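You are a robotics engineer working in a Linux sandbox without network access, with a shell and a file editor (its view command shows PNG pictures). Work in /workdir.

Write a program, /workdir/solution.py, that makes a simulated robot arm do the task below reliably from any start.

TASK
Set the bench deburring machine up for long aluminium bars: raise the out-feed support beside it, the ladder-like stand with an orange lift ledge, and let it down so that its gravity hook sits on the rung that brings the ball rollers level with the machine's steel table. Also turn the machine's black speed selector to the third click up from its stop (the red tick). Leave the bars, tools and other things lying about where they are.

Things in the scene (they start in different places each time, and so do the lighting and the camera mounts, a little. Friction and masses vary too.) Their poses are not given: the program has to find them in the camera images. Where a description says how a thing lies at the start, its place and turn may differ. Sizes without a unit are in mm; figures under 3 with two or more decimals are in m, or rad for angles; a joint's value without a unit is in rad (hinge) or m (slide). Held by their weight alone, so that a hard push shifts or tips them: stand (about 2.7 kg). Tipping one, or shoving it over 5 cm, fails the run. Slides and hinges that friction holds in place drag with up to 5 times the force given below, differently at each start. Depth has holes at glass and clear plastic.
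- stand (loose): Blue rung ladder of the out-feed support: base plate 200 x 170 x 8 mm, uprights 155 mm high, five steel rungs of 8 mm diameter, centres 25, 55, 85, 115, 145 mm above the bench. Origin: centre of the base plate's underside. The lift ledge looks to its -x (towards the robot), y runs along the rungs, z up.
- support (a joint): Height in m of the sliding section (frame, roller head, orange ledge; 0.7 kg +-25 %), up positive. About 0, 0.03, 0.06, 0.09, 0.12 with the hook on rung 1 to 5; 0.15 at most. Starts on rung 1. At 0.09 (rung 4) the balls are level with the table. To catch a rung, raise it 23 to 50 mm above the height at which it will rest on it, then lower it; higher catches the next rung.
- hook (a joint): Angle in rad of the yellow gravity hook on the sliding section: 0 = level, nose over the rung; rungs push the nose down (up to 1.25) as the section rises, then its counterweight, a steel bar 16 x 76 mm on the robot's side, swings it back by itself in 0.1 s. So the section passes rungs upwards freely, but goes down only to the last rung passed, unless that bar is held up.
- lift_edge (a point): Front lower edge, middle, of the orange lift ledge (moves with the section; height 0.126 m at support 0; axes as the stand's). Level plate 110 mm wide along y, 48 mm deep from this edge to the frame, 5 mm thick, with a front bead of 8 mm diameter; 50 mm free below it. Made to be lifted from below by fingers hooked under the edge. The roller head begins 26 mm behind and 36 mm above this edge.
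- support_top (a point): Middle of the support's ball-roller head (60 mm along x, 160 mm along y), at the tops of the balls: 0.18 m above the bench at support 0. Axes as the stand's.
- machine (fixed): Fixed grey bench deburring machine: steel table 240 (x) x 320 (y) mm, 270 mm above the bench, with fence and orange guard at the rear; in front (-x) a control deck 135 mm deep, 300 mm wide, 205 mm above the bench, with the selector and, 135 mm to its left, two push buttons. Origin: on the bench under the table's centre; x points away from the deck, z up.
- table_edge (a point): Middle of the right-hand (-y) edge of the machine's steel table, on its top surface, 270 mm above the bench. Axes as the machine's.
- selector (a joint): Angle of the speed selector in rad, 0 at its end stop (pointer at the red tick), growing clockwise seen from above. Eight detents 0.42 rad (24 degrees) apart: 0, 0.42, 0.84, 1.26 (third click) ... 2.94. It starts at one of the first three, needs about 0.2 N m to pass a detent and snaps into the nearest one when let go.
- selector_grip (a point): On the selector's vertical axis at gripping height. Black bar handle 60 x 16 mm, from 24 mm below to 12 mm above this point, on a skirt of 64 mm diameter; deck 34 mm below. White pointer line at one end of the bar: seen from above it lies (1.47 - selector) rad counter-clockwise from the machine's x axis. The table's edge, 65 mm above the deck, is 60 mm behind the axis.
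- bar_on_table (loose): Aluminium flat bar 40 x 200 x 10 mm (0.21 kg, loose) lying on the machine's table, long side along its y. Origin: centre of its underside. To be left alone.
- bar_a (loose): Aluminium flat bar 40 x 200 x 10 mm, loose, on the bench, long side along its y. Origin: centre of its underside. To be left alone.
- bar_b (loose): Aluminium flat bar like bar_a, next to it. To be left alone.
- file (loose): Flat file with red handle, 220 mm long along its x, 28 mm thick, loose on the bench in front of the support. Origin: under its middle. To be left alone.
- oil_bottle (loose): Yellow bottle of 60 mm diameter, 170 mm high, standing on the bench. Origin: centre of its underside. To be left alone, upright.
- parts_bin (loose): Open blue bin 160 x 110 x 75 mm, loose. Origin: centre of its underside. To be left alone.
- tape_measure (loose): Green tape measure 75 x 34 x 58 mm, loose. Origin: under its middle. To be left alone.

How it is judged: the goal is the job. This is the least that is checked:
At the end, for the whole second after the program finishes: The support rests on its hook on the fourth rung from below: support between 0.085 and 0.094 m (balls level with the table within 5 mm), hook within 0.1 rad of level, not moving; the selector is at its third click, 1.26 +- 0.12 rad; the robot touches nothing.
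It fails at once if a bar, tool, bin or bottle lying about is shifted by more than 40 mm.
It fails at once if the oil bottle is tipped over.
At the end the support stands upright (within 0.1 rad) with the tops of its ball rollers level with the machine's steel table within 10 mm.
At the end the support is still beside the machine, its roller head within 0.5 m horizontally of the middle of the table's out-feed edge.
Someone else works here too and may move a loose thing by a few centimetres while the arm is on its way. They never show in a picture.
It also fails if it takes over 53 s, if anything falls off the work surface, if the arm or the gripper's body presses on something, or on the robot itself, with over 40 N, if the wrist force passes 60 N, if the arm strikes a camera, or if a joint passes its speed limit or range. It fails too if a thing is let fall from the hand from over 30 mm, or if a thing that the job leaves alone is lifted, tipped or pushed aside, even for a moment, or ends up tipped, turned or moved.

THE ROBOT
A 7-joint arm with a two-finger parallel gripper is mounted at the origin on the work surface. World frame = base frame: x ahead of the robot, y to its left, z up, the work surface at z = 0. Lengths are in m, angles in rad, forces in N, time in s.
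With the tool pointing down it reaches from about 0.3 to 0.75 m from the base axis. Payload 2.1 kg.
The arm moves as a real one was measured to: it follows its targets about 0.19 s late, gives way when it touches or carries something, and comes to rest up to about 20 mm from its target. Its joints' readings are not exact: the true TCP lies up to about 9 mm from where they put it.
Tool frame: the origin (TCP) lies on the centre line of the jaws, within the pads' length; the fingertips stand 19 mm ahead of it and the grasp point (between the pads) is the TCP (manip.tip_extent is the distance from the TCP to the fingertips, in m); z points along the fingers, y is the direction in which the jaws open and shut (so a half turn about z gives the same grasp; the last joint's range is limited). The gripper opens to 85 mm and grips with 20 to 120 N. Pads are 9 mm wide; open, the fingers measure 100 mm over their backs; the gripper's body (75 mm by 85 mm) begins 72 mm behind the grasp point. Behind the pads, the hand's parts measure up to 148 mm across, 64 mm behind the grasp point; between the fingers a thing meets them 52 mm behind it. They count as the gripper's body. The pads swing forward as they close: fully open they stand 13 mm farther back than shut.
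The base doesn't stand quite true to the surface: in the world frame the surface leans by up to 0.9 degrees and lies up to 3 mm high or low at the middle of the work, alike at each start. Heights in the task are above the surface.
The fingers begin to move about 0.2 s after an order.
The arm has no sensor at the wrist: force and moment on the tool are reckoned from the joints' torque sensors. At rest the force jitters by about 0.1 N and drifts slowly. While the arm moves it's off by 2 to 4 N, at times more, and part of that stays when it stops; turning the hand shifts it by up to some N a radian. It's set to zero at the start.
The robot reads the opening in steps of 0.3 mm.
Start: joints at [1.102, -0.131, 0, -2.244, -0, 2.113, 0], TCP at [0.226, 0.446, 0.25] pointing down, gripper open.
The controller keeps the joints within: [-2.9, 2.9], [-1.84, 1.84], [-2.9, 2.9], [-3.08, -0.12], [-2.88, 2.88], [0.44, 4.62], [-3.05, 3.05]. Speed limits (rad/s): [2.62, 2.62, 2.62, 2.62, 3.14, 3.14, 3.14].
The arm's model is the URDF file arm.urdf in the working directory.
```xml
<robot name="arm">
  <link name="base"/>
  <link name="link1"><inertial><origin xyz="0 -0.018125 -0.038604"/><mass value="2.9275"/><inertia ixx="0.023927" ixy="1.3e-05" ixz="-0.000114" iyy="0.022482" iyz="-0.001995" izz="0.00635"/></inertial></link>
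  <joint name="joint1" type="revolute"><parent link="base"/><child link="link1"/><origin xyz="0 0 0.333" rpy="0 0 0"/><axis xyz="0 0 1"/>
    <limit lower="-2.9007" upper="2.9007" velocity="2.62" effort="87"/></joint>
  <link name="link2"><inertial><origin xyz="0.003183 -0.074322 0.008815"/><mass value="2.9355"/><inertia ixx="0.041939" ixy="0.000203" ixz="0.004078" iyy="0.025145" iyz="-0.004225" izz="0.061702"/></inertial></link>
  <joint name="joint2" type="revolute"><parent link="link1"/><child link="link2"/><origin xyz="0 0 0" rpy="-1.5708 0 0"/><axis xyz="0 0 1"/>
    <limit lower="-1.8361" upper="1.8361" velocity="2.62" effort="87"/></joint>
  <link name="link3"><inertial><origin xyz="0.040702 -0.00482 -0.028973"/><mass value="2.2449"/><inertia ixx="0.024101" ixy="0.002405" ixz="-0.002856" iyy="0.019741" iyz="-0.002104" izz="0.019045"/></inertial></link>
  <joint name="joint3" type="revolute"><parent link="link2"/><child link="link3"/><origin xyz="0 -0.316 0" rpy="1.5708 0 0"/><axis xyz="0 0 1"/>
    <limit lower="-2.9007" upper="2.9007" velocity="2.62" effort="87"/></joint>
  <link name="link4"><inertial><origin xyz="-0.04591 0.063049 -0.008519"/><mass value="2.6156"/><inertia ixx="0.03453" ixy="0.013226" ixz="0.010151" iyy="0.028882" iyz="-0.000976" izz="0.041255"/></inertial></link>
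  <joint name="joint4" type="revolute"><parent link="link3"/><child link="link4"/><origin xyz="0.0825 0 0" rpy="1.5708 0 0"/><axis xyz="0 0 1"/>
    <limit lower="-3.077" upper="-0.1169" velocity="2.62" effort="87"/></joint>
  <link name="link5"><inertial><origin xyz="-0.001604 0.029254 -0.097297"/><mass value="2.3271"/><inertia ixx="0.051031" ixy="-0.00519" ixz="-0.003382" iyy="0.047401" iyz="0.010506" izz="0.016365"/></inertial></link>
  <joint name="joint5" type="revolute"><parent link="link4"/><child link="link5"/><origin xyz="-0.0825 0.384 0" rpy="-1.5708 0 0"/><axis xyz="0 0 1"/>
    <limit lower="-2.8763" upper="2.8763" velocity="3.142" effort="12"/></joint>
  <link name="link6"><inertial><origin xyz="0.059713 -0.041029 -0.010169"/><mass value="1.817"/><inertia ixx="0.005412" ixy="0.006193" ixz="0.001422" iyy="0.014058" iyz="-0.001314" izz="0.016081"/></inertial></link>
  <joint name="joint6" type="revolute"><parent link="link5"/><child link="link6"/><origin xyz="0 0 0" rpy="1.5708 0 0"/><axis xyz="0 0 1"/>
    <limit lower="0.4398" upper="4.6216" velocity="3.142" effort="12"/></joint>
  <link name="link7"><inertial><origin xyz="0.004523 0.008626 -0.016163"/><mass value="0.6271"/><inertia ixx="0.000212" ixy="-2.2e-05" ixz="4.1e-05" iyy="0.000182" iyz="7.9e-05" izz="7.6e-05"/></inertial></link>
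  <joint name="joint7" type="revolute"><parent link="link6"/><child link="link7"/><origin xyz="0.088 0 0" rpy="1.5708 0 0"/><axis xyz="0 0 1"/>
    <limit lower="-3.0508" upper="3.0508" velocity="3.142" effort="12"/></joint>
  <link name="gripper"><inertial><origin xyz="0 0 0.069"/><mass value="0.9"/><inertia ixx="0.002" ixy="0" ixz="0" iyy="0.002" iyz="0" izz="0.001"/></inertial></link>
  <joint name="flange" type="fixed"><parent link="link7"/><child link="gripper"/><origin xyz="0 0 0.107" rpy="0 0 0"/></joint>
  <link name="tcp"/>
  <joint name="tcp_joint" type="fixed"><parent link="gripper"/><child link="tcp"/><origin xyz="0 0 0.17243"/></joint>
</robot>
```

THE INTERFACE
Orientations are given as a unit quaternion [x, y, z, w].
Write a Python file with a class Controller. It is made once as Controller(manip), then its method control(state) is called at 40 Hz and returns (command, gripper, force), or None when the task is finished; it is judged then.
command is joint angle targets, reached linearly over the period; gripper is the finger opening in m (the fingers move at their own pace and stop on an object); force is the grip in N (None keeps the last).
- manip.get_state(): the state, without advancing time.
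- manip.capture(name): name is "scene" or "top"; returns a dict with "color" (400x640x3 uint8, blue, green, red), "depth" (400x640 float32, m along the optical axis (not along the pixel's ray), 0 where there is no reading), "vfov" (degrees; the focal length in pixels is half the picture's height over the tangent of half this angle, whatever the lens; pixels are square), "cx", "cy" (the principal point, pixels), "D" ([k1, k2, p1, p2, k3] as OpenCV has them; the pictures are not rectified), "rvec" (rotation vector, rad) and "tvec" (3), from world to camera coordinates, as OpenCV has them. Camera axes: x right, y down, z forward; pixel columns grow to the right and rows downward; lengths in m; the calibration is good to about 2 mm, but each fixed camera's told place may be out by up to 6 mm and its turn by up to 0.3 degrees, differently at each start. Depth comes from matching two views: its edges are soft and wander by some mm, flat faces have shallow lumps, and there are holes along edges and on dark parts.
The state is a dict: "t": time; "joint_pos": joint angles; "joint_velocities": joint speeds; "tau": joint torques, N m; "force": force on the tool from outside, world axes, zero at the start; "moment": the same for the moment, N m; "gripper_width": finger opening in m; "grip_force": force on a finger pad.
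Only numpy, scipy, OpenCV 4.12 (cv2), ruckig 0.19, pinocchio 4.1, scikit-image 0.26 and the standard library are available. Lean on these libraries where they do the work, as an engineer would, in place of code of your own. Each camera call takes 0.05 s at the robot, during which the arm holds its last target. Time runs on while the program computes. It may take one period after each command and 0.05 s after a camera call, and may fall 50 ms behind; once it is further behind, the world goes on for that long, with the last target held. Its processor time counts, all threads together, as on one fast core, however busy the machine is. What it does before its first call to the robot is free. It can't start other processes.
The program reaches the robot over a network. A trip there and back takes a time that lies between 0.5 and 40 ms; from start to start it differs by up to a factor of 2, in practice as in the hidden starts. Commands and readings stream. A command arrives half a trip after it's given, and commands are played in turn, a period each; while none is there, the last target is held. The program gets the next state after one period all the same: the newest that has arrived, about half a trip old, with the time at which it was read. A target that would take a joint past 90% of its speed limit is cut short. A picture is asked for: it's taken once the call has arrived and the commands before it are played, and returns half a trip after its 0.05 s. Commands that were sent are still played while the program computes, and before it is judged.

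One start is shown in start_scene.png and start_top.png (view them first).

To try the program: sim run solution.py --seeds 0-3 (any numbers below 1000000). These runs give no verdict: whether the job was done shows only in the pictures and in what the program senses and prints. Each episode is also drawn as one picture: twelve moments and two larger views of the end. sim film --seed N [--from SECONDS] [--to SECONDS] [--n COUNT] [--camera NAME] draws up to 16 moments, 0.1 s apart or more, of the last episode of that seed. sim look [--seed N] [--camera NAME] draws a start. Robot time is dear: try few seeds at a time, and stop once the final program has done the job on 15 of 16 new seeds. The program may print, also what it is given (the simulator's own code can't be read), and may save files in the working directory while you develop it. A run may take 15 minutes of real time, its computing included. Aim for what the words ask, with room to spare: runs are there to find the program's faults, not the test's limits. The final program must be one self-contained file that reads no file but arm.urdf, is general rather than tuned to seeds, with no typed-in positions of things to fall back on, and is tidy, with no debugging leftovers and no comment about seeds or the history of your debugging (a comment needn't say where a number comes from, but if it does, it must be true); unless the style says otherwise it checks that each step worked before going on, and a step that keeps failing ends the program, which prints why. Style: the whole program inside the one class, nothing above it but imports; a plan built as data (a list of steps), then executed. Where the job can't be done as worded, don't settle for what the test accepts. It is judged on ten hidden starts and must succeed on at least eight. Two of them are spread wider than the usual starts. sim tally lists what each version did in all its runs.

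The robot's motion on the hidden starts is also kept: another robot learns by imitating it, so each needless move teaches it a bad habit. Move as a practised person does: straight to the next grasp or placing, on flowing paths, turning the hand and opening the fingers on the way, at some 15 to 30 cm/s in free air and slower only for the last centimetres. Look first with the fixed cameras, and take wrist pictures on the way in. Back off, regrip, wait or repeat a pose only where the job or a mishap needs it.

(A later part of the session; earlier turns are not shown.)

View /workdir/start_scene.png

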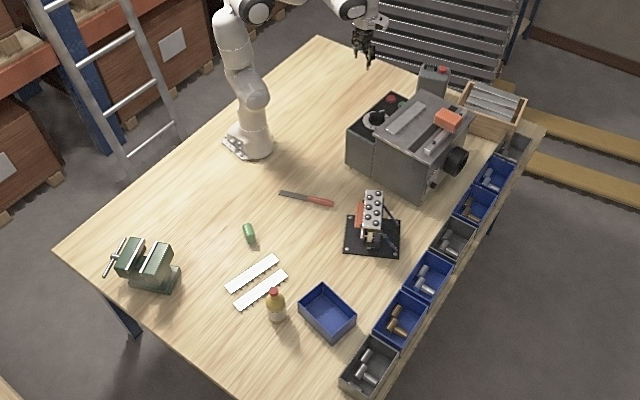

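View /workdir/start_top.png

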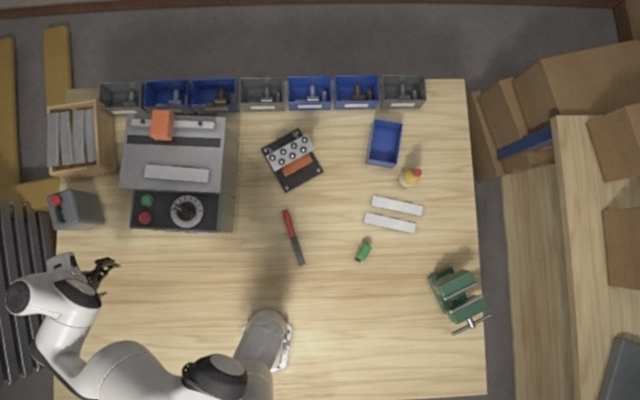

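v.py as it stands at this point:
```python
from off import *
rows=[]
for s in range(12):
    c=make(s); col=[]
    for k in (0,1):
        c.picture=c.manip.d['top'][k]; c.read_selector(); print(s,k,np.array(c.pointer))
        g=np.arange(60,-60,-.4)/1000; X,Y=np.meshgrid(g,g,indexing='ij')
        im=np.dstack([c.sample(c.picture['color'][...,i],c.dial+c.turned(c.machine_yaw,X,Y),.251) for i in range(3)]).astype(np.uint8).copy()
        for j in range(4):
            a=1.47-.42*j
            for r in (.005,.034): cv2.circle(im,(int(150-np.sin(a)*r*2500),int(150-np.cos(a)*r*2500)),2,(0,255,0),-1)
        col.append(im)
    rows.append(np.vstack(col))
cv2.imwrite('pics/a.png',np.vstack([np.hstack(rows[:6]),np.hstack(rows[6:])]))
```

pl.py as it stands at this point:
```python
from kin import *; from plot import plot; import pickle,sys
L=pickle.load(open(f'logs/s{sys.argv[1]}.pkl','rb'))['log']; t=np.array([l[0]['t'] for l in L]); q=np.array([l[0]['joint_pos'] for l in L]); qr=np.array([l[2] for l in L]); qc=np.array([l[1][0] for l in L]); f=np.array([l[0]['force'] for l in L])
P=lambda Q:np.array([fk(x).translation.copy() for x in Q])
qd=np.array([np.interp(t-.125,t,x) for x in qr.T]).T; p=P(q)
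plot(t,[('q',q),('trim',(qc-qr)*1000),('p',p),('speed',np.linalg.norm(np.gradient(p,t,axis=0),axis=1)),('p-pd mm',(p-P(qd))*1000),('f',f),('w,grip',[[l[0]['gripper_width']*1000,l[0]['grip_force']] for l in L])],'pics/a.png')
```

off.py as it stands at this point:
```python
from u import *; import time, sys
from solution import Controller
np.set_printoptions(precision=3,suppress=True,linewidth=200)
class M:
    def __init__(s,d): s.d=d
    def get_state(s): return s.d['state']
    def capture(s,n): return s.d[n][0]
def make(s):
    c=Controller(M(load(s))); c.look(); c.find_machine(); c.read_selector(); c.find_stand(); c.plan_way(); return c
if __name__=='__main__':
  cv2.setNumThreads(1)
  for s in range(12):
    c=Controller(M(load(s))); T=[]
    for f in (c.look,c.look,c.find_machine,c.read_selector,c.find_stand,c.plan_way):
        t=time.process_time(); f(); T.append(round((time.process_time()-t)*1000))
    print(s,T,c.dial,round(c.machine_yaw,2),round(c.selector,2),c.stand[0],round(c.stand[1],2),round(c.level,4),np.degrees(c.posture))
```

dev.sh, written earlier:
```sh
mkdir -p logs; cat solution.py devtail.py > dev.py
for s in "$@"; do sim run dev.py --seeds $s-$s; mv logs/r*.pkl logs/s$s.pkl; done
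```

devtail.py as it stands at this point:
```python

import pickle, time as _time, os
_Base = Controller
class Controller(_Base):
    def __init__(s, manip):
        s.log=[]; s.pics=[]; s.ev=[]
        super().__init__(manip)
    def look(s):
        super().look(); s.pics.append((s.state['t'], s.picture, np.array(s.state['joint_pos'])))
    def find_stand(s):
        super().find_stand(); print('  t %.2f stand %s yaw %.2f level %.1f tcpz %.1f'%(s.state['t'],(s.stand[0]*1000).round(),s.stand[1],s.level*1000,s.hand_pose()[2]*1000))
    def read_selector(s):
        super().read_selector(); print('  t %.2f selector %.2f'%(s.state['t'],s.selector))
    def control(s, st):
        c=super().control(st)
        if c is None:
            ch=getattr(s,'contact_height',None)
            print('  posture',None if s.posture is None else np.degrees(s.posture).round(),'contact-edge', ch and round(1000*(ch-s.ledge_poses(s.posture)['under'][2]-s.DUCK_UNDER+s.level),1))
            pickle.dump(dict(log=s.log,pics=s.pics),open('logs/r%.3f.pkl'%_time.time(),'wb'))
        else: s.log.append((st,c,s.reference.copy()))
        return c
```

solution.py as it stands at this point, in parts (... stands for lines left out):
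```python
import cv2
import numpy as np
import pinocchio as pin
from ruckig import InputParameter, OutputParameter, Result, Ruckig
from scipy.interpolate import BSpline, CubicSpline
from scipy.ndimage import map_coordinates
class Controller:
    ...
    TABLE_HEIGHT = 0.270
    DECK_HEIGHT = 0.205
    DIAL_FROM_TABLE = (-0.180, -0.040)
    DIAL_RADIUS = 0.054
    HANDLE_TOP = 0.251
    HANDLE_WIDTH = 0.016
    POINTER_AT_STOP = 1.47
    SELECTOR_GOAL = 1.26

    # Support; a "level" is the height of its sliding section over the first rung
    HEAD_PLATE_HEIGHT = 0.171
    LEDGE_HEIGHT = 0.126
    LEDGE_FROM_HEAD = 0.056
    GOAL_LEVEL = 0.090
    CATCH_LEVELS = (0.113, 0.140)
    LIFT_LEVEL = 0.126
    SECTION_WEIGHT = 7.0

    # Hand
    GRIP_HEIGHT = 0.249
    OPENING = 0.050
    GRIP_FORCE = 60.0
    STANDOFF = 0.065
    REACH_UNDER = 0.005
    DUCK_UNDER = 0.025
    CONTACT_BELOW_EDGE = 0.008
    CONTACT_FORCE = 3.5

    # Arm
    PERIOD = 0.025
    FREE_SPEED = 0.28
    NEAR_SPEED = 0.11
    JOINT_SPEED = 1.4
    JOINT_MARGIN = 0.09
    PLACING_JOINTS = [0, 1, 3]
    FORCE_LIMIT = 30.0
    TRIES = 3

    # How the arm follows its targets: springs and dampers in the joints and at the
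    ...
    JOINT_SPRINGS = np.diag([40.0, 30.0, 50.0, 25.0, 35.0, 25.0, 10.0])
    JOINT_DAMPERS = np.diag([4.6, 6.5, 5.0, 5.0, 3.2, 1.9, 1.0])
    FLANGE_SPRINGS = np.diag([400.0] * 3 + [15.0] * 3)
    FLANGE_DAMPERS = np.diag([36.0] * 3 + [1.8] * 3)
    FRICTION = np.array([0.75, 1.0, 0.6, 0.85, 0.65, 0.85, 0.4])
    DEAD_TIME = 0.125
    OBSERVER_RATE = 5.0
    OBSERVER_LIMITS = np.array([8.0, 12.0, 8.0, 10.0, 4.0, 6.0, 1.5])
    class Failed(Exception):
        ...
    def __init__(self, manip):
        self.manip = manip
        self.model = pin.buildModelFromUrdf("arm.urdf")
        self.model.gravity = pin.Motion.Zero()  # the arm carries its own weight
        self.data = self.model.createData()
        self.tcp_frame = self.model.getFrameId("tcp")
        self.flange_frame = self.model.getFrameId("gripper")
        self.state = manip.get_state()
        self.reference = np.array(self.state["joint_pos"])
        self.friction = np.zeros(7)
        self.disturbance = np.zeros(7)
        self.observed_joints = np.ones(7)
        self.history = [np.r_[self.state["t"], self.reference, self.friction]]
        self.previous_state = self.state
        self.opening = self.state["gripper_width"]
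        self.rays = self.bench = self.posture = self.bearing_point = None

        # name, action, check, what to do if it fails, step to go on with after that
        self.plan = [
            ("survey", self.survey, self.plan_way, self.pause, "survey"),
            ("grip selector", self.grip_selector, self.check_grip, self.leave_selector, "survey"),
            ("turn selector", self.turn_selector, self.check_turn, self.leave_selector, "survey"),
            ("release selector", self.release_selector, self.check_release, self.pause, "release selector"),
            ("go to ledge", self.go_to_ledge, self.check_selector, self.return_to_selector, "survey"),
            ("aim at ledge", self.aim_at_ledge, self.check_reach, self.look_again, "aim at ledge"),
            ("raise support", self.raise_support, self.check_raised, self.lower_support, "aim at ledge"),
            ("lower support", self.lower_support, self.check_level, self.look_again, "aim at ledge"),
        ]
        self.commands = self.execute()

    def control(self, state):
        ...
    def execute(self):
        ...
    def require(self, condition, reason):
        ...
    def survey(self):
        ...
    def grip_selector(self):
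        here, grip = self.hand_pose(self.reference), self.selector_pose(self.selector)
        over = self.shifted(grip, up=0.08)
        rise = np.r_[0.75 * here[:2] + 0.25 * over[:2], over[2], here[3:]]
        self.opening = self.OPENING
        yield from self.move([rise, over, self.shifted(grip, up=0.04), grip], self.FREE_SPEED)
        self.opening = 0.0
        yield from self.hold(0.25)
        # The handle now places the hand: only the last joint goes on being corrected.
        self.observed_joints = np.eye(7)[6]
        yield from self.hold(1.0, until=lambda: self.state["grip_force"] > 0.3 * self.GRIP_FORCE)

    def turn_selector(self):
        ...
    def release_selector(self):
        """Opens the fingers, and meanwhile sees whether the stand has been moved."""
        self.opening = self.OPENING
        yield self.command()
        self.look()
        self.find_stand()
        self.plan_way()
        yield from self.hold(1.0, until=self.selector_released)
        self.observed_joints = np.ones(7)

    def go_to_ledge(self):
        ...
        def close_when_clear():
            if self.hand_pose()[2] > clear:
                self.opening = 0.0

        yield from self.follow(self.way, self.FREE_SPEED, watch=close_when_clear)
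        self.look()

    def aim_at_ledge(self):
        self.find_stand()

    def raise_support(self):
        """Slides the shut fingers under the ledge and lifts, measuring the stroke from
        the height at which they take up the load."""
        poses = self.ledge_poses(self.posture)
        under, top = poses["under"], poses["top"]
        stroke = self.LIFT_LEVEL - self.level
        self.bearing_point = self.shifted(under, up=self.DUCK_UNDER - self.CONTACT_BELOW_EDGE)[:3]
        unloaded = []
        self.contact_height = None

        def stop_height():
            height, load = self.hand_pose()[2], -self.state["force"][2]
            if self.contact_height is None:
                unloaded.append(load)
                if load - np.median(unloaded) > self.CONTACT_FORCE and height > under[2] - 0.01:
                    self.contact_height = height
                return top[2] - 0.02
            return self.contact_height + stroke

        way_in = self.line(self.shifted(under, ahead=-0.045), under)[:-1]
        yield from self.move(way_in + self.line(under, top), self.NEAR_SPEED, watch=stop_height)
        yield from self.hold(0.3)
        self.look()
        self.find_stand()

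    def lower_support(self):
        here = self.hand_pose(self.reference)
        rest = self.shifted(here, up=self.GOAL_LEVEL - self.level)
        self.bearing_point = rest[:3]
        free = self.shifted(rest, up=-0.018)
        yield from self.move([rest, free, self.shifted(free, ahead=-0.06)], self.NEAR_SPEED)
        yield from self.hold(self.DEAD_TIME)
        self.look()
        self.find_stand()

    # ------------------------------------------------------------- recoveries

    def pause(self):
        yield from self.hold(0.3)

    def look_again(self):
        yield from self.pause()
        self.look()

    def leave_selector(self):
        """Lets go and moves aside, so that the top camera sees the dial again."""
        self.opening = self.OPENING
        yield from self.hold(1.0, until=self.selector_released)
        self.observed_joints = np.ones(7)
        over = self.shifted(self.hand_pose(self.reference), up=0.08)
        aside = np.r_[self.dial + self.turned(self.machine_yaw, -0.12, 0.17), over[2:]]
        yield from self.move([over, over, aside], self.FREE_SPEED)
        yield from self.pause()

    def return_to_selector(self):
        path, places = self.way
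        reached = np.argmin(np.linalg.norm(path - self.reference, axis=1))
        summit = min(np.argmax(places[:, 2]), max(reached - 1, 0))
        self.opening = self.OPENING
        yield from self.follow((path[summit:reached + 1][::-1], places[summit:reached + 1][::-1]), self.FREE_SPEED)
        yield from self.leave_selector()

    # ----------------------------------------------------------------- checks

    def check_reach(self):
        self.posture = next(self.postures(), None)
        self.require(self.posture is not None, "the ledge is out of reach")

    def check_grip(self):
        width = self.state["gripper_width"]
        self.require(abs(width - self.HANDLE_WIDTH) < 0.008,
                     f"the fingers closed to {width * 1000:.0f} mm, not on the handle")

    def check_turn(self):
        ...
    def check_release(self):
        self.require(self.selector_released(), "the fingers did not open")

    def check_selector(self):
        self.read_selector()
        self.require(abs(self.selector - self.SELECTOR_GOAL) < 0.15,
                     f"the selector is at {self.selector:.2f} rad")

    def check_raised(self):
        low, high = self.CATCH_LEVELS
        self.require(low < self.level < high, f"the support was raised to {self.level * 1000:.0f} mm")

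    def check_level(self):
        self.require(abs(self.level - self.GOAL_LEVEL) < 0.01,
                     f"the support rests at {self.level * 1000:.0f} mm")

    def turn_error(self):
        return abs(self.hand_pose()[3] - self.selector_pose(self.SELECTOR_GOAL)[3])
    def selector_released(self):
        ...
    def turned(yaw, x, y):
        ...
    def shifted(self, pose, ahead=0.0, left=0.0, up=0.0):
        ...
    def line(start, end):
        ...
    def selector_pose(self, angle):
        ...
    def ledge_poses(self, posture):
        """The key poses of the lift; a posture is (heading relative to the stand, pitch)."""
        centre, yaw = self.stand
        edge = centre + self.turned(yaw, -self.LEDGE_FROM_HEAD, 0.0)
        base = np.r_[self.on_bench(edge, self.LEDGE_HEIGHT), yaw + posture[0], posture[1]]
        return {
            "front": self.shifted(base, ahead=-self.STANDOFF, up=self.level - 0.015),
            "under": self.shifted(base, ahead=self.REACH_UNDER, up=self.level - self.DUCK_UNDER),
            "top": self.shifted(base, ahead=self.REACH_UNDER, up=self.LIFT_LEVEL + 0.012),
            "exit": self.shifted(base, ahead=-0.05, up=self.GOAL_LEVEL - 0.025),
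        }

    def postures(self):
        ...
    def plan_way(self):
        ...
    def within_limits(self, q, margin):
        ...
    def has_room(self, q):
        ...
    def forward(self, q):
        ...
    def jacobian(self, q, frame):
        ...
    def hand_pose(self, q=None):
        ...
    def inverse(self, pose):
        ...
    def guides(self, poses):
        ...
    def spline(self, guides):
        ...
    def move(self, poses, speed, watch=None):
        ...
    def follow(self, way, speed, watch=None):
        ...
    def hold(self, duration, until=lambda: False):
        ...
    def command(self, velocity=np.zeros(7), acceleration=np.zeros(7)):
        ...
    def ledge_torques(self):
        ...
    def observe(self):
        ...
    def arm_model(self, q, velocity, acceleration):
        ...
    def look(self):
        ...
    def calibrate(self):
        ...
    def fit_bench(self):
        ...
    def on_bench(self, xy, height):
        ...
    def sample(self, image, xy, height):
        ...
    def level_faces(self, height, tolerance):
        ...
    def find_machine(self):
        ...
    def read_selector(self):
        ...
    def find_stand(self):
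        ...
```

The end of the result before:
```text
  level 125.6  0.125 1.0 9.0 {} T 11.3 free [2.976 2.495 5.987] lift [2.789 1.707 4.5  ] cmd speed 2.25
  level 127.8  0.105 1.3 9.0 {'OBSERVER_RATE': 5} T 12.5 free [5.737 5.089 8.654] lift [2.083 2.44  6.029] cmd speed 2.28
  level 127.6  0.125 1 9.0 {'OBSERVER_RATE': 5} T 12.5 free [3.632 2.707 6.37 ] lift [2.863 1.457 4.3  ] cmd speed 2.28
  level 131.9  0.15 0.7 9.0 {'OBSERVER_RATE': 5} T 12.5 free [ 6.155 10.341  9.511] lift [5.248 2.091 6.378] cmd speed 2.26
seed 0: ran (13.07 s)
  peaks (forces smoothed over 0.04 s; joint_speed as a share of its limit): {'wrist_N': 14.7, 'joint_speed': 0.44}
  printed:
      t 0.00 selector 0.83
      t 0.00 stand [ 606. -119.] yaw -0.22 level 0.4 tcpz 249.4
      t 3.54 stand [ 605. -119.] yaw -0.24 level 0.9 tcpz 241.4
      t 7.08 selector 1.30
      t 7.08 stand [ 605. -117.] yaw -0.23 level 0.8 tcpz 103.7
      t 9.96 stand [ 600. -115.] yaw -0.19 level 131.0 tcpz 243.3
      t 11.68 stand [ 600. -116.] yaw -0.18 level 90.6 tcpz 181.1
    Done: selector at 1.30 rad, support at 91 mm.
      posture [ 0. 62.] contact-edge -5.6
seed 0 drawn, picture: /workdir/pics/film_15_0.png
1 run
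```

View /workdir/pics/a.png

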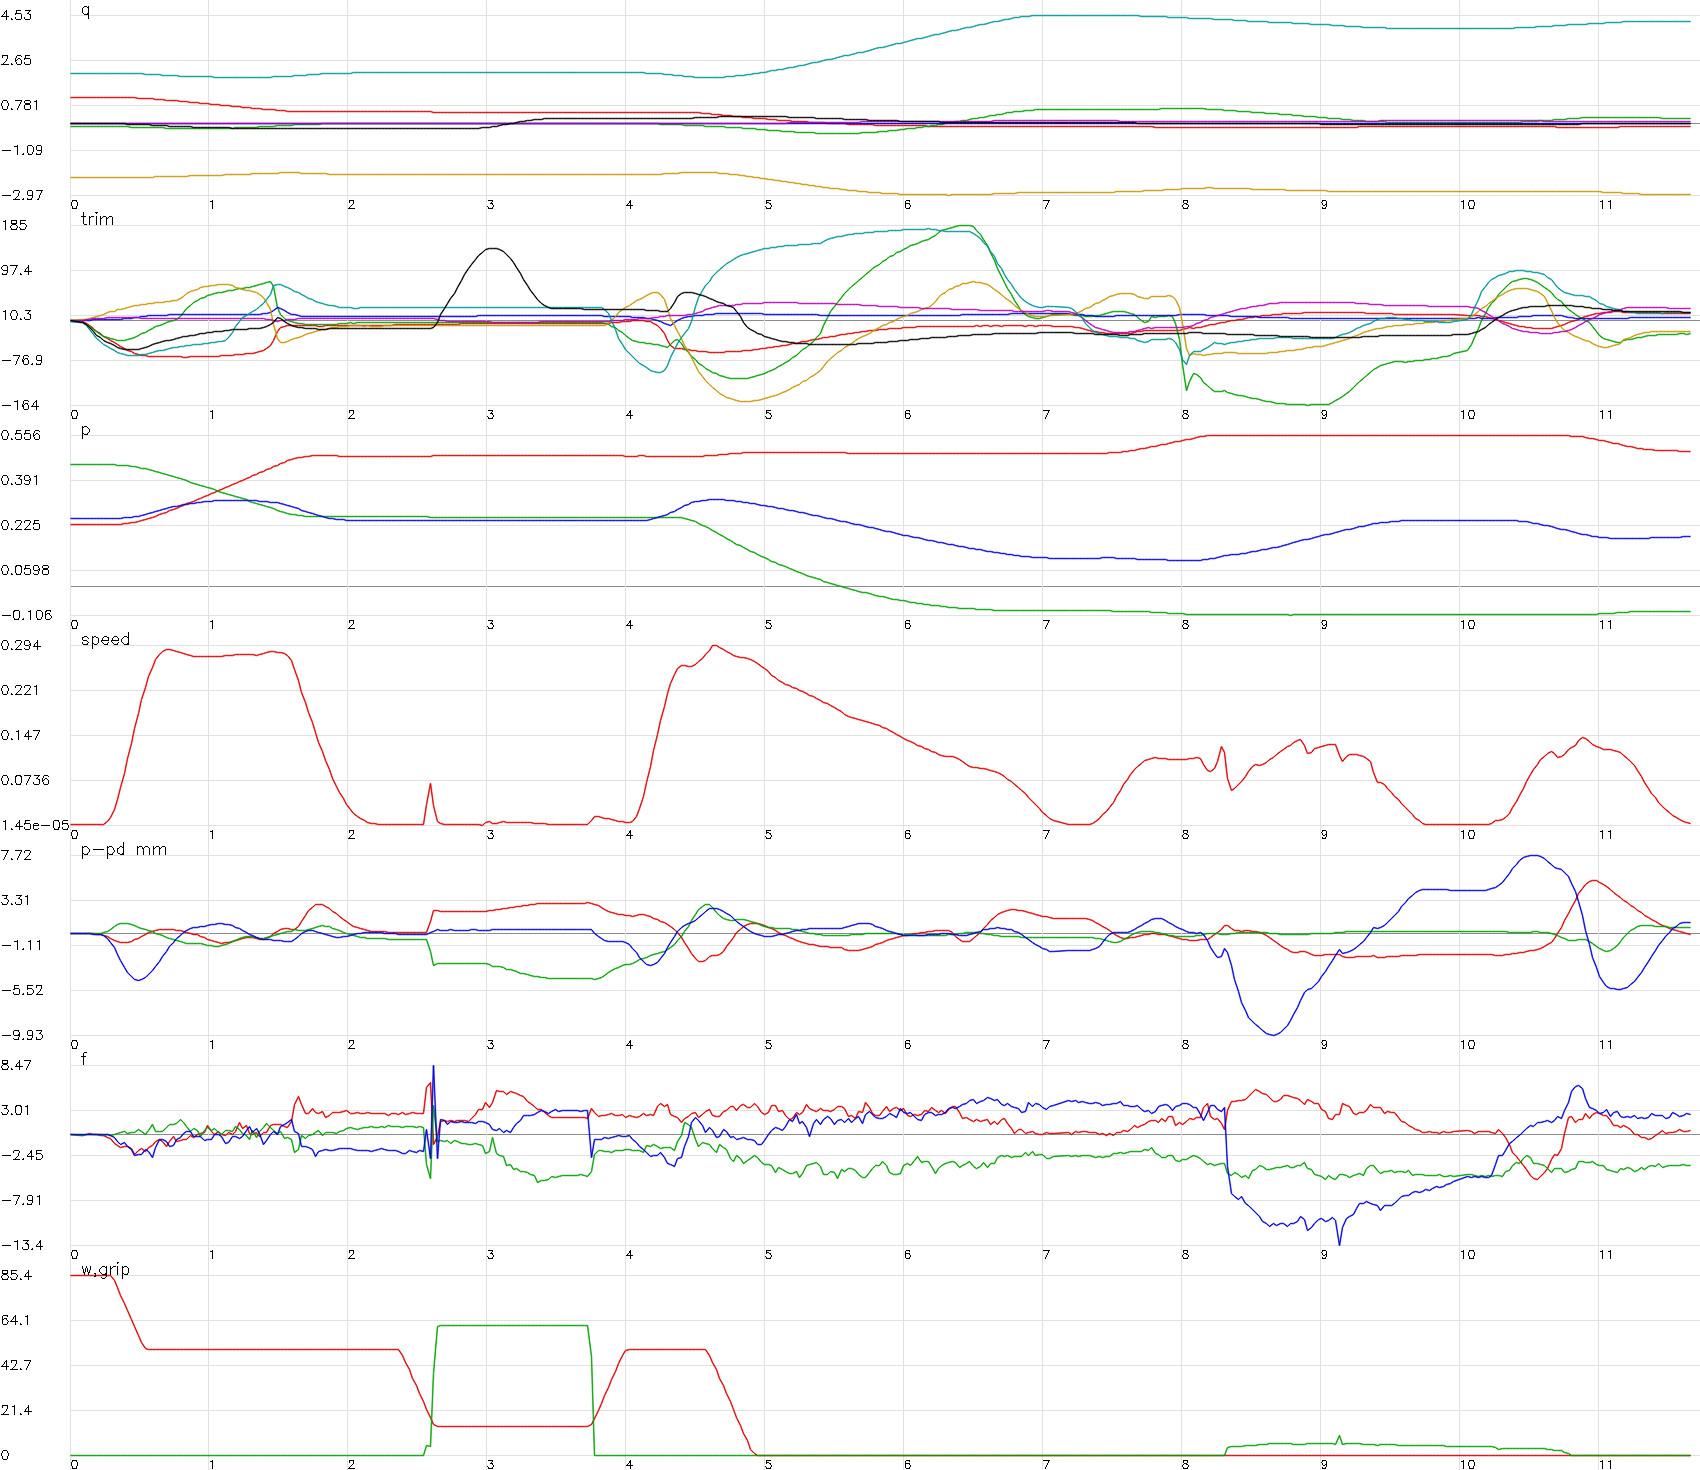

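```bash
cd /workdir; cat > v.py <<'E'
import pickle,cv2,numpy as np,sys
P=pickle.load(open(f'logs/s{sys.argv[1]}.pkl','rb'))['pics']
ims=[cv2.resize(p['color'][100:290,120:390],None,fx=2.4,fy=2.4,interpolation=cv2.INTER_CUBIC) for t,p,q in P]
ims+= [ims[0]*0]*(-len(ims)%3)
cv2.imwrite('pics/b.png',np.vstack([np.hstack(ims[i:i+3]) for i in range(0,len(ims),3)]))
E
python3 v.py 0; sim film --seed 0 --from 7.5 --to 11.5 --n 12
```

View /workdir/pics/b.png

```text
picture: /workdir/pics/part_0_0.png
```

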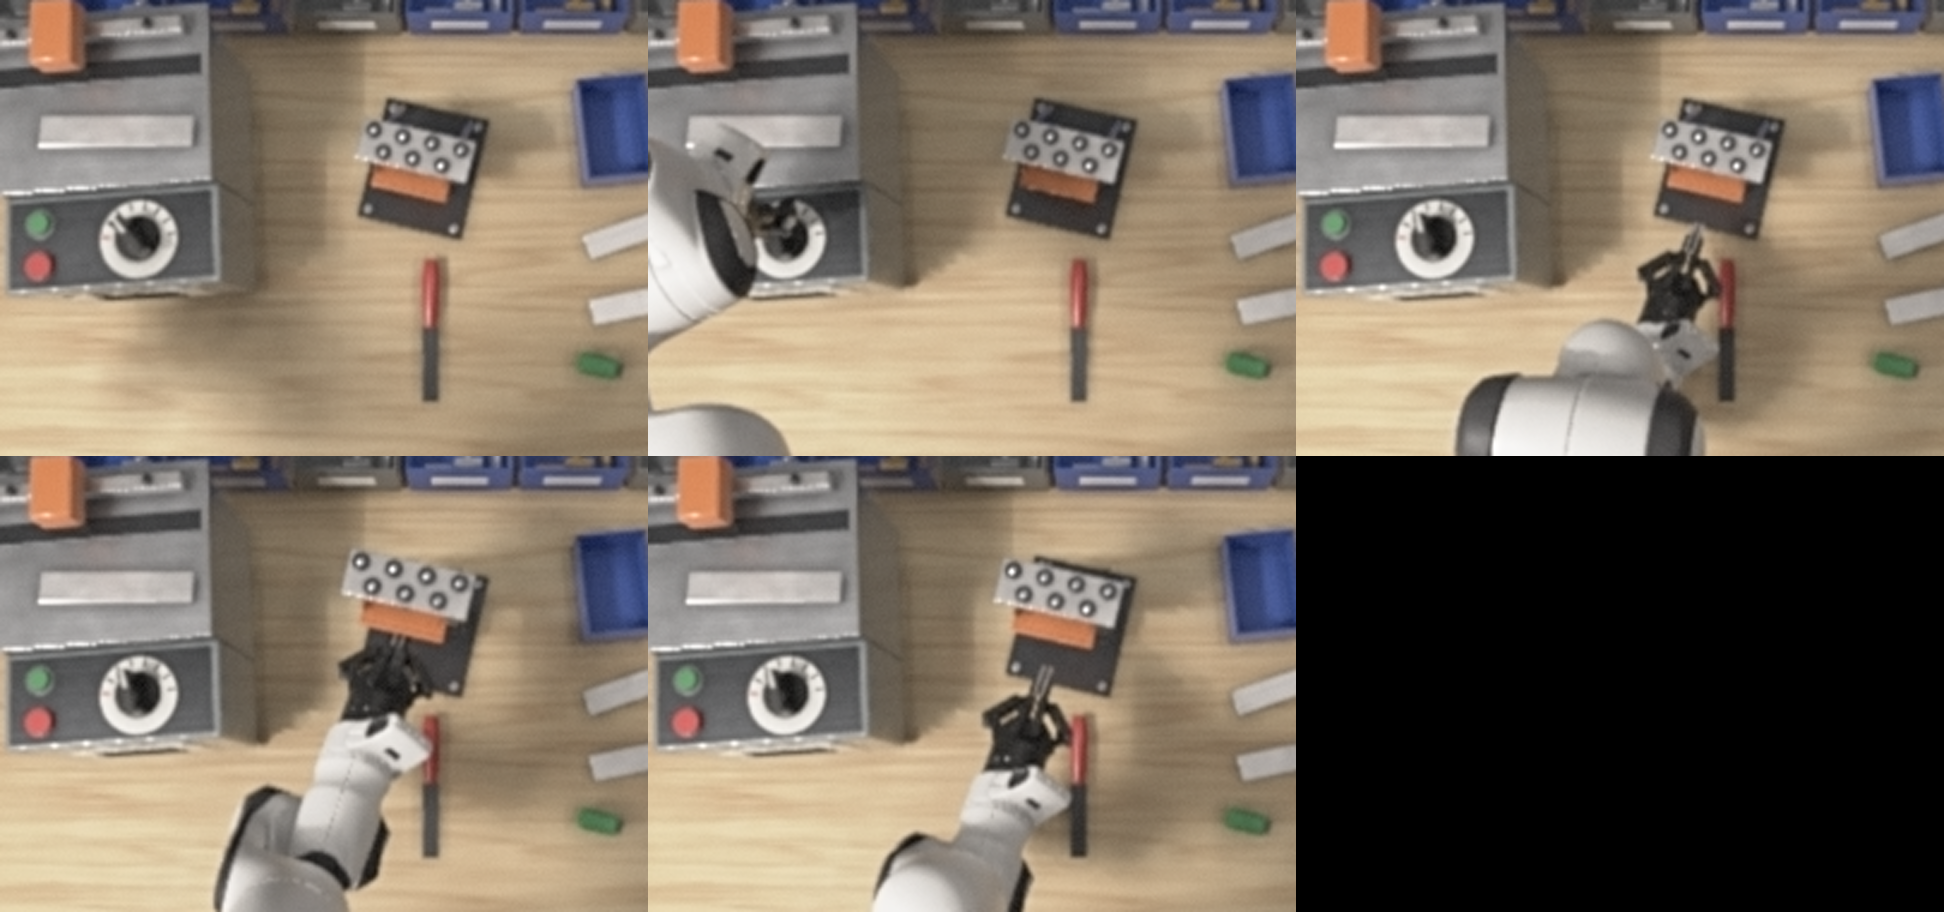

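```bash
cd /workdir; python3 - <<'E'
s=open('solution.py').read()
def rep(a,b,n=1):
    global s
    assert s.count(a)>=1,a
    s=s.replace(a,b)
rep('''    CATCH_LEVELS = (0.113, 0.140)
    LIFT_LEVEL = 0.126
''','''    RUNG_PITCH = 0.030
    CATCH_RISE = 0.023
    LIFT_LEVEL = 0.124
''')
rep('CONTACT_FORCE = 3.5','CONTACT_FORCE = 4.5')
rep('    NEAR_SPEED = 0.11\n','    LIFT_SPEED = 0.095\n')
rep('NEAR_SPEED','LIFT_SPEED')
rep('''self.check_raised, self.lower_support, "aim at ledge"),
''','''self.check_carrying, self.withdraw, "aim at ledge"),
            ("top up", self.top_up, self.check_raised, self.lower_support, "aim at ledge"),
''')
rep('''        self.opening = self.OPENING
        yield from self.move([rise, over, self.shifted(grip, up=0.04), grip], self.FREE_SPEED)
        self.opening = 0.0
        yield from self.hold(0.25)
''','''
        def close_on_arrival():
            if np.linalg.norm(self.hand_pose(self.reference)[:3] - grip[:3]) < 0.004:
                self.opening = 0.0

        self.opening = self.OPENING
        yield from self.move([rise, over, self.shifted(grip, up=0.04), grip], self.FREE_SPEED,
                             watch=close_on_arrival)
        yield from self.hold(self.DEAD_TIME)
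''')
a=s.index('    def aim_at_ledge('); b=s.index('    def pause(')
s=s[:a]+'''    def raise_support(self):
        """Slides the shut fingers under the ledge and lifts, measuring the stroke from
        the height at which they take up the load."""
        poses = self.ledge_poses(self.posture)
        under, top = poses["under"], poses["top"]
        self.bearing_point = self.shifted(under, up=self.DUCK_UNDER - self.CONTACT_BELOW_EDGE)[:3]
        stroke = self.LIFT_LEVEL - self.level
        contact_height = None
        loads = []

        def stop_height():
            nonlocal contact_height
            offset = self.hand_pose()[:3] - under[:3]
            loads.append(-self.state["force"][2])
            climbing = np.hypot(*offset[:2]) < 0.01 and offset[2] < self.DUCK_UNDER + 0.015
            if contact_height is None and climbing and loads[-1] - np.median(loads) > self.CONTACT_FORCE:
                contact_height = under[2] + offset[2]
            return (contact_height or self.bearing_point[2]) + stroke

        way_in = self.line(self.shifted(under, ahead=-0.045), under)[:-1]
        yield from self.move(way_in + self.line(under, top), self.LIFT_SPEED, watch=stop_height)
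        yield from self.measure_level()

    def top_up(self):
        """Lifts a little more if the camera finds the hook not safely past its rung."""
        if self.level < self.GOAL_LEVEL + self.CATCH_RISE + 0.004:
            higher = self.shifted(self.hand_pose(self.reference), up=self.LIFT_LEVEL - self.level)
            yield from self.move([higher], self.LIFT_SPEED)
            yield from self.measure_level()

    def lower_support(self):
        """Lets the section down onto the last rung passed and draws the fingers out."""
        rung_level = (self.level - self.CATCH_RISE) // self.RUNG_PITCH * self.RUNG_PITCH
        rest = self.shifted(self.hand_pose(self.reference), up=rung_level - self.level)
        self.bearing_point = rest[:3]
        free = self.shifted(rest, up=-0.016)
        yield from self.move([rest, free, self.shifted(free, ahead=-0.055)], 0.85 * self.LIFT_SPEED)
        yield from self.measure_level()

    def measure_level(self):
        yield from self.hold(self.DEAD_TIME)
        self.look()
        self.find_stand()

    # ------------------------------------------------------------- recoveries

    def withdraw(self):
        """Draws the fingers straight back from the ledge."""
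        self.bearing_point = None
        yield from self.move([self.shifted(self.hand_pose(self.reference), ahead=-0.055)], self.LIFT_SPEED)
        yield from self.look_again()

'''+s[b:]
rep('self.aim_at_ledge, self.check_reach','self.find_stand, self.check_reach')
a=s.index('    def check_raised('); b=s.index('    def check_level(')
s=s[:a]+'''    def check_carrying(self):
        self.require(self.level > self.LIFT_LEVEL - 0.028,
                     f"the support is not on the fingers, it stands at {self.level * 1000:.0f} mm")

    def check_raised(self):
        self.require(self.level > self.GOAL_LEVEL + self.CATCH_RISE,
                     f"the support rose to only {self.level * 1000:.0f} mm")

'''+s[b:]
rep('''    def check_reach(self):
''','''    def check_reach(self):
        self.require(self.level < self.GOAL_LEVEL + self.RUNG_PITCH / 2,
                     "the support is above the fourth rung, and lifting cannot bring it down")
''')
rep('''        self.posture = next(self.postures(), None)
        self.require(self.posture is not None, "the ledge is out of reach")
''','''        self.posture = next(self.postures(), None)
        self.require(self.posture is not None, "the ledge is out of reach")
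''')
rep('up=self.LIFT_LEVEL + 0.012','up=self.LIFT_LEVEL + 0.015')
open('solution.py','w').write(s)
s=open('devtail.py').read()
rep("""            ch=getattr(s,'contact_height',None)
""","")
rep(",'contact-edge', ch and round(1000*(ch-s.ledge_poses(s.posture)['under'][2]-s.DUCK_UNDER+s.level),1))",")")
rep("s.hand_pose()[2]*1000))","s.hand_pose()[2]*1000),'edgez %.1f'%(1000*s.on_bench(s.stand[0],.126+s.level)[2]))")
open('devtail.py','w').write(s)
E
bash dev.sh 2 4 6 11;  python3 pl.py 6
```

View /workdir/pics/a.png

```text
seed 2: ran (40.97 s, 0.08 s of it while the program computed)
  peaks (forces smoothed over 0.04 s; joint_speed as a share of its limit): {'wrist_N': 9.8, 'joint_speed': 0.47}
  printed:
      t 0.00 selector 0.86
      t 0.00 stand [ 555. -199.] yaw -0.31 level -0.3 tcpz 249.4 edgez 123.6
      t 3.25 stand [ 555. -199.] yaw -0.38 level -0.5 tcpz 243.8 edgez 123.4
      t 7.38 selector 0.31
    go to ledge: the selector is at 0.31 rad
      t 13.12 selector 0.81
      t 13.12 stand [ 557. -200.] yaw -0.41 level -0.4 tcpz 398.9 edgez 123.5
      t 16.21 stand [ 556. -198.] yaw -0.32 level -1.0 tcpz 244.1 edgez 122.9
      t 20.39 selector 0.79
    go to ledge: the selector is at 0.79 rad
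      t 26.20 selector 0.41
      t 26.20 stand [ 556. -200.] yaw -0.38 level -0.1 tcpz 398.9 edgez 123.9
      t 29.63 stand [ 558. -199.] yaw -0.33 level -0.2 tcpz 245.7 edgez 123.7
      t 33.83 selector 0.38
    go to ledge: the selector is at 0.38 rad
    Giving up: 'go to ledge' failed 3 times.
      posture [10. 62.]
seed 2 drawn, picture: /workdir/pics/film_16_2.png
1 run
seed 4: ran (13.47 s, 0.07 s of it while the program computed)
  peaks (forces smoothed over 0.04 s; joint_speed as a share of its limit): {'wrist_N': 12.22, 'joint_speed': 0.47}
  printed:
      t 0.00 selector 0.43
      t 0.00 stand [587. -72.] yaw 0.34 level -1.4 tcpz 249.4 edgez 118.3
      t 3.62 stand [585. -72.] yaw 0.36 level 0.3 tcpz 241.3 edgez 120.0
      t 7.10 selector 1.33
      t 7.10 stand [587. -72.] yaw 0.32 level 0.0 tcpz 103.7 edgez 119.7
      t 10.13 stand [586. -73.] yaw 0.36 level 126.3 tcpz 242.8 edgez 245.9
      t 12.07 stand [584. -74.] yaw 0.29 level 88.8 tcpz 188.7 edgez 208.4
    Done: selector at 1.33 rad, support at 89 mm.
      posture [ 0. 62.]
seed 4 drawn, picture: /workdir/pics/film_17_4.png
1 run
seed 6: ran (14.21 s, 0.07 s of it while the program computed)
  peaks (forces smoothed over 0.04 s; joint_speed as a share of its limit): {'wrist_N': 14.45, 'joint_speed': 0.47}
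  printed:
      t 0.00 selector -0.02
      t 0.00 stand [ 546. -142.] yaw -0.01 level 0.1 tcpz 249.4 edgez 129.7
      t 3.97 stand [ 546. -142.] yaw -0.03 level -0.8 tcpz 249.8 edgez 128.7
      t 7.97 selector 1.28
      t 7.97 stand [ 548. -142.] yaw -0.01 level -0.2 tcpz 112.4 edgez 129.3
      t 10.91 stand [ 548. -139.] yaw -0.06 level 126.2 tcpz 243.6 edgez 255.7
      t 12.82 stand [ 548. -139.] yaw 0.01 level 89.6 tcpz 189.9 edgez 219.1
    Done: selector at 1.28 rad, support at 90 mm.
      posture [10. 62.]
seed 6 drawn, picture: /workdir/pics/film_18_6.png
1 run
seed 11: ran (13.15 s, 0.06 s of it while the program computed)
  peaks (forces smoothed over 0.04 s; joint_speed as a share of its limit): {'wrist_N': 14.5, 'joint_speed': 0.43}
  printed:
      t 0.00 selector 0.62
      t 0.00 stand [ 665. -137.] yaw -0.17 level -1.2 tcpz 249.3 edgez 125.0
      t 3.25 stand [ 662. -135.] yaw -0.02 level -1.0 tcpz 247.3 edgez 125.2
      t 6.83 selector 1.25
      t 6.83 stand [ 663. -137.] yaw -0.06 level -1.0 tcpz 109.1 edgez 125.2
      t 9.87 stand [ 669. -135.] yaw -0.10 level 123.1 tcpz 249.1 edgez 249.3
      t 11.75 stand [ 667. -137.] yaw -0.04 level 88.9 tcpz 196.3 edgez 215.1
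    Done: selector at 1.25 rad, support at 89 mm.
      posture [ 0. 62.]
seed 11 drawn, picture: /workdir/pics/film_19_11.png
1 run
```

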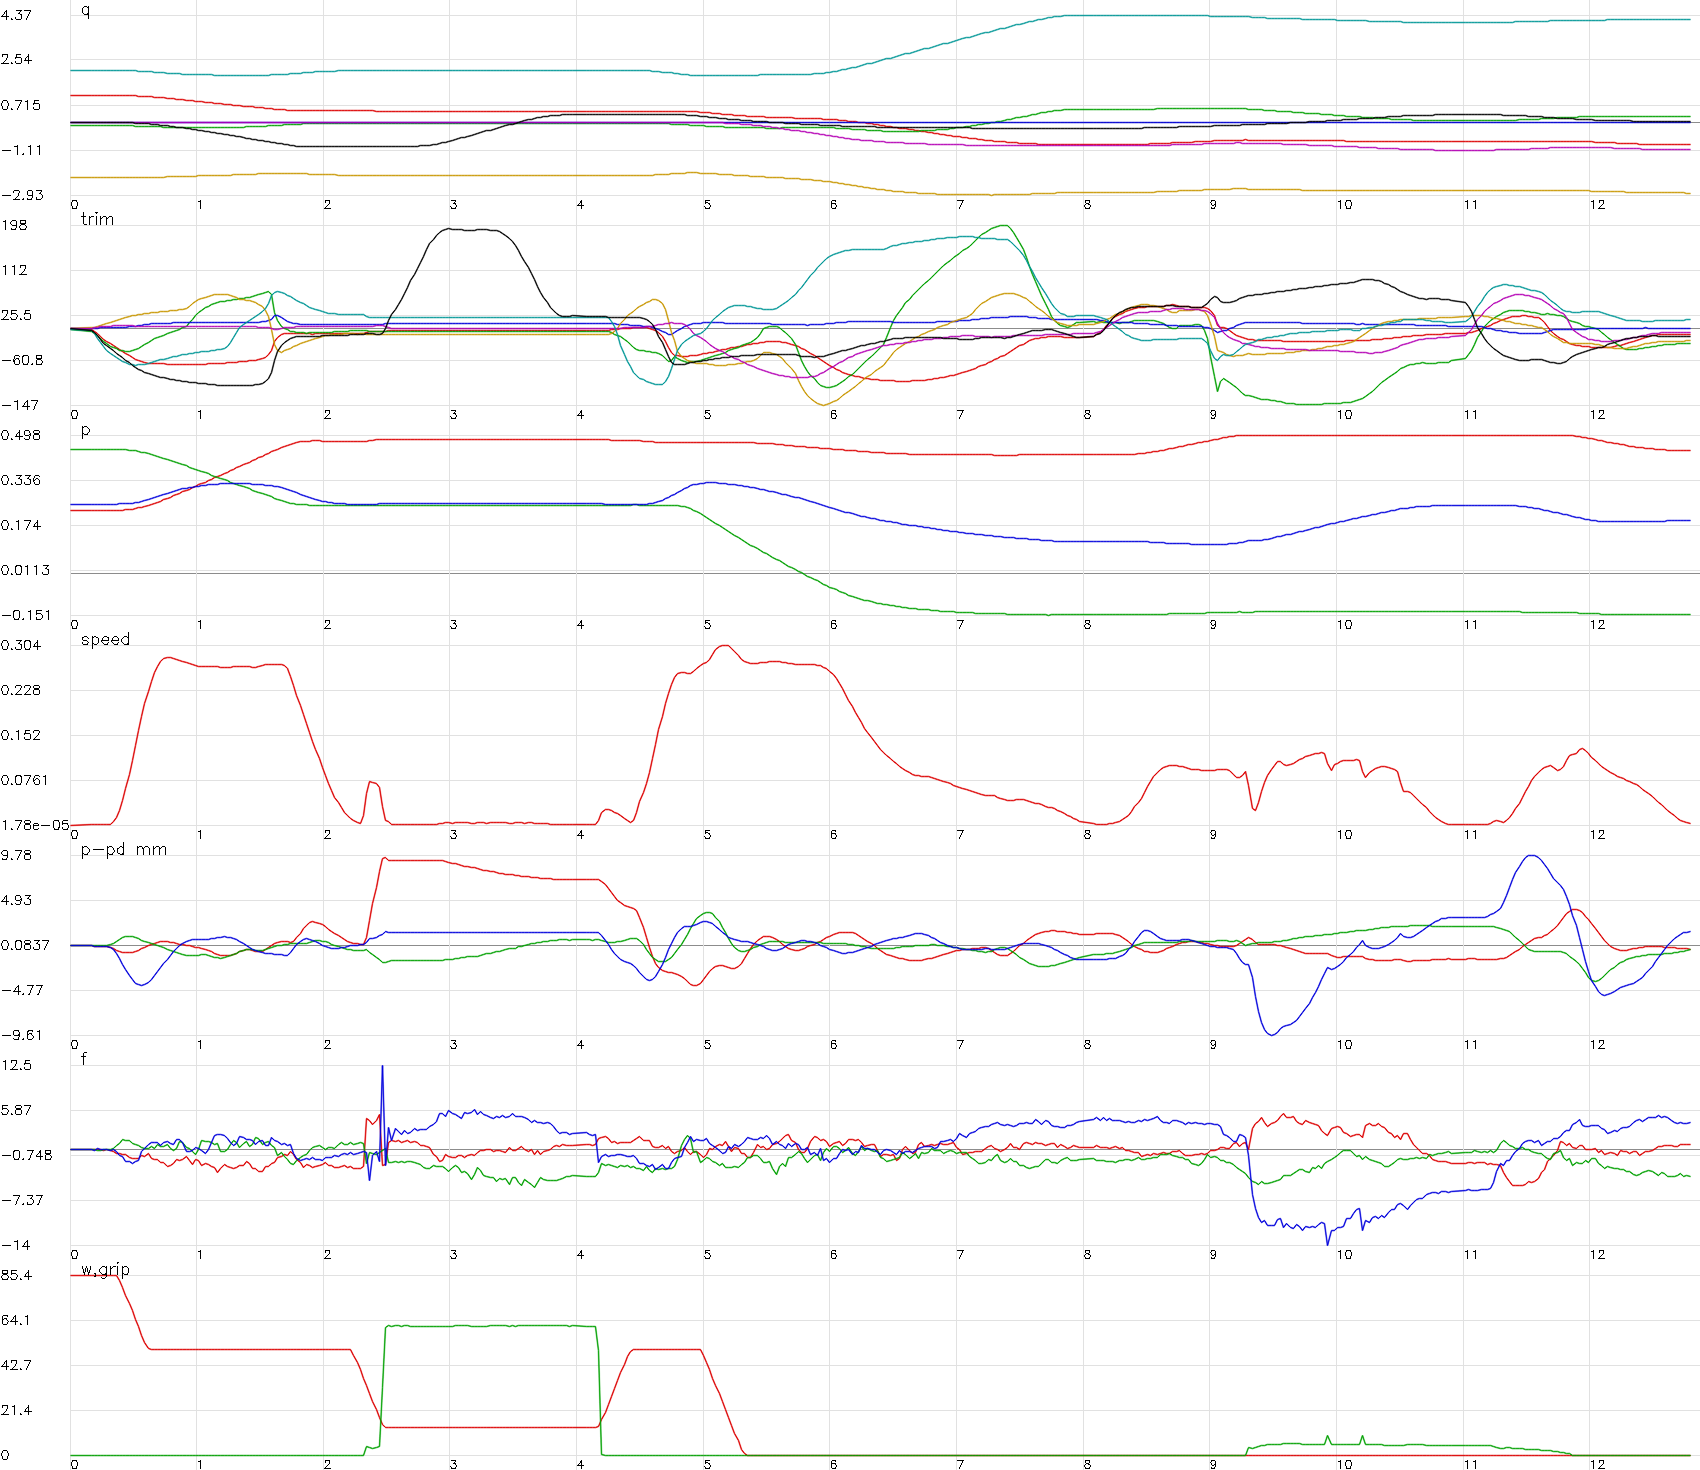

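```bash
cd /workdir; cat > v2.py <<'E'
from off import *
rows=[]
for s,ks in ((2,(0,2,3,5,6,8)),(0,(2,)),(4,(2,)),(6,(2,)),(11,(2,)),(11,(4,)),(4,(4,))):
    P=pickle.load(open(f'logs/s{s}.pkl','rb'))['pics']; c=make(s)
    for k in ks:
        c.manip.d['top'][0]=P[k][1]; c.look()
        g=np.arange(60,-60,-.4)/1000; X,Y=np.meshgrid(g,g,indexing='ij'); xy=c.dial+c.turned(c.machine_yaw,X,Y)
        im=np.dstack([c.sample(c.picture['color'][...,i],xy,.251) for i in range(3)]).astype(np.uint8).copy()
        z=cv2.applyColorMap(np.clip((c.sample(np.nan_to_num(c.heights),xy,.251)-.2)/0.06*255,0,255).astype(np.uint8),cv2.COLORMAP_TURBO)
        for j in range(4):
            a=1.47-.42*j
            for r in (.005,.034):
                for I in (im,z): cv2.circle(I,(int(150-np.sin(a)*r*2500),int(150-np.cos(a)*r*2500)),2,(0,255,0),-1)
        rows.append(np.vstack([im,z]))
cv2.imwrite('pics/a.png',np.vstack([np.hstack(rows[:6]),np.hstack(rows[6:])]))
E
python3 v2.py
```

View /workdir/pics/a.png

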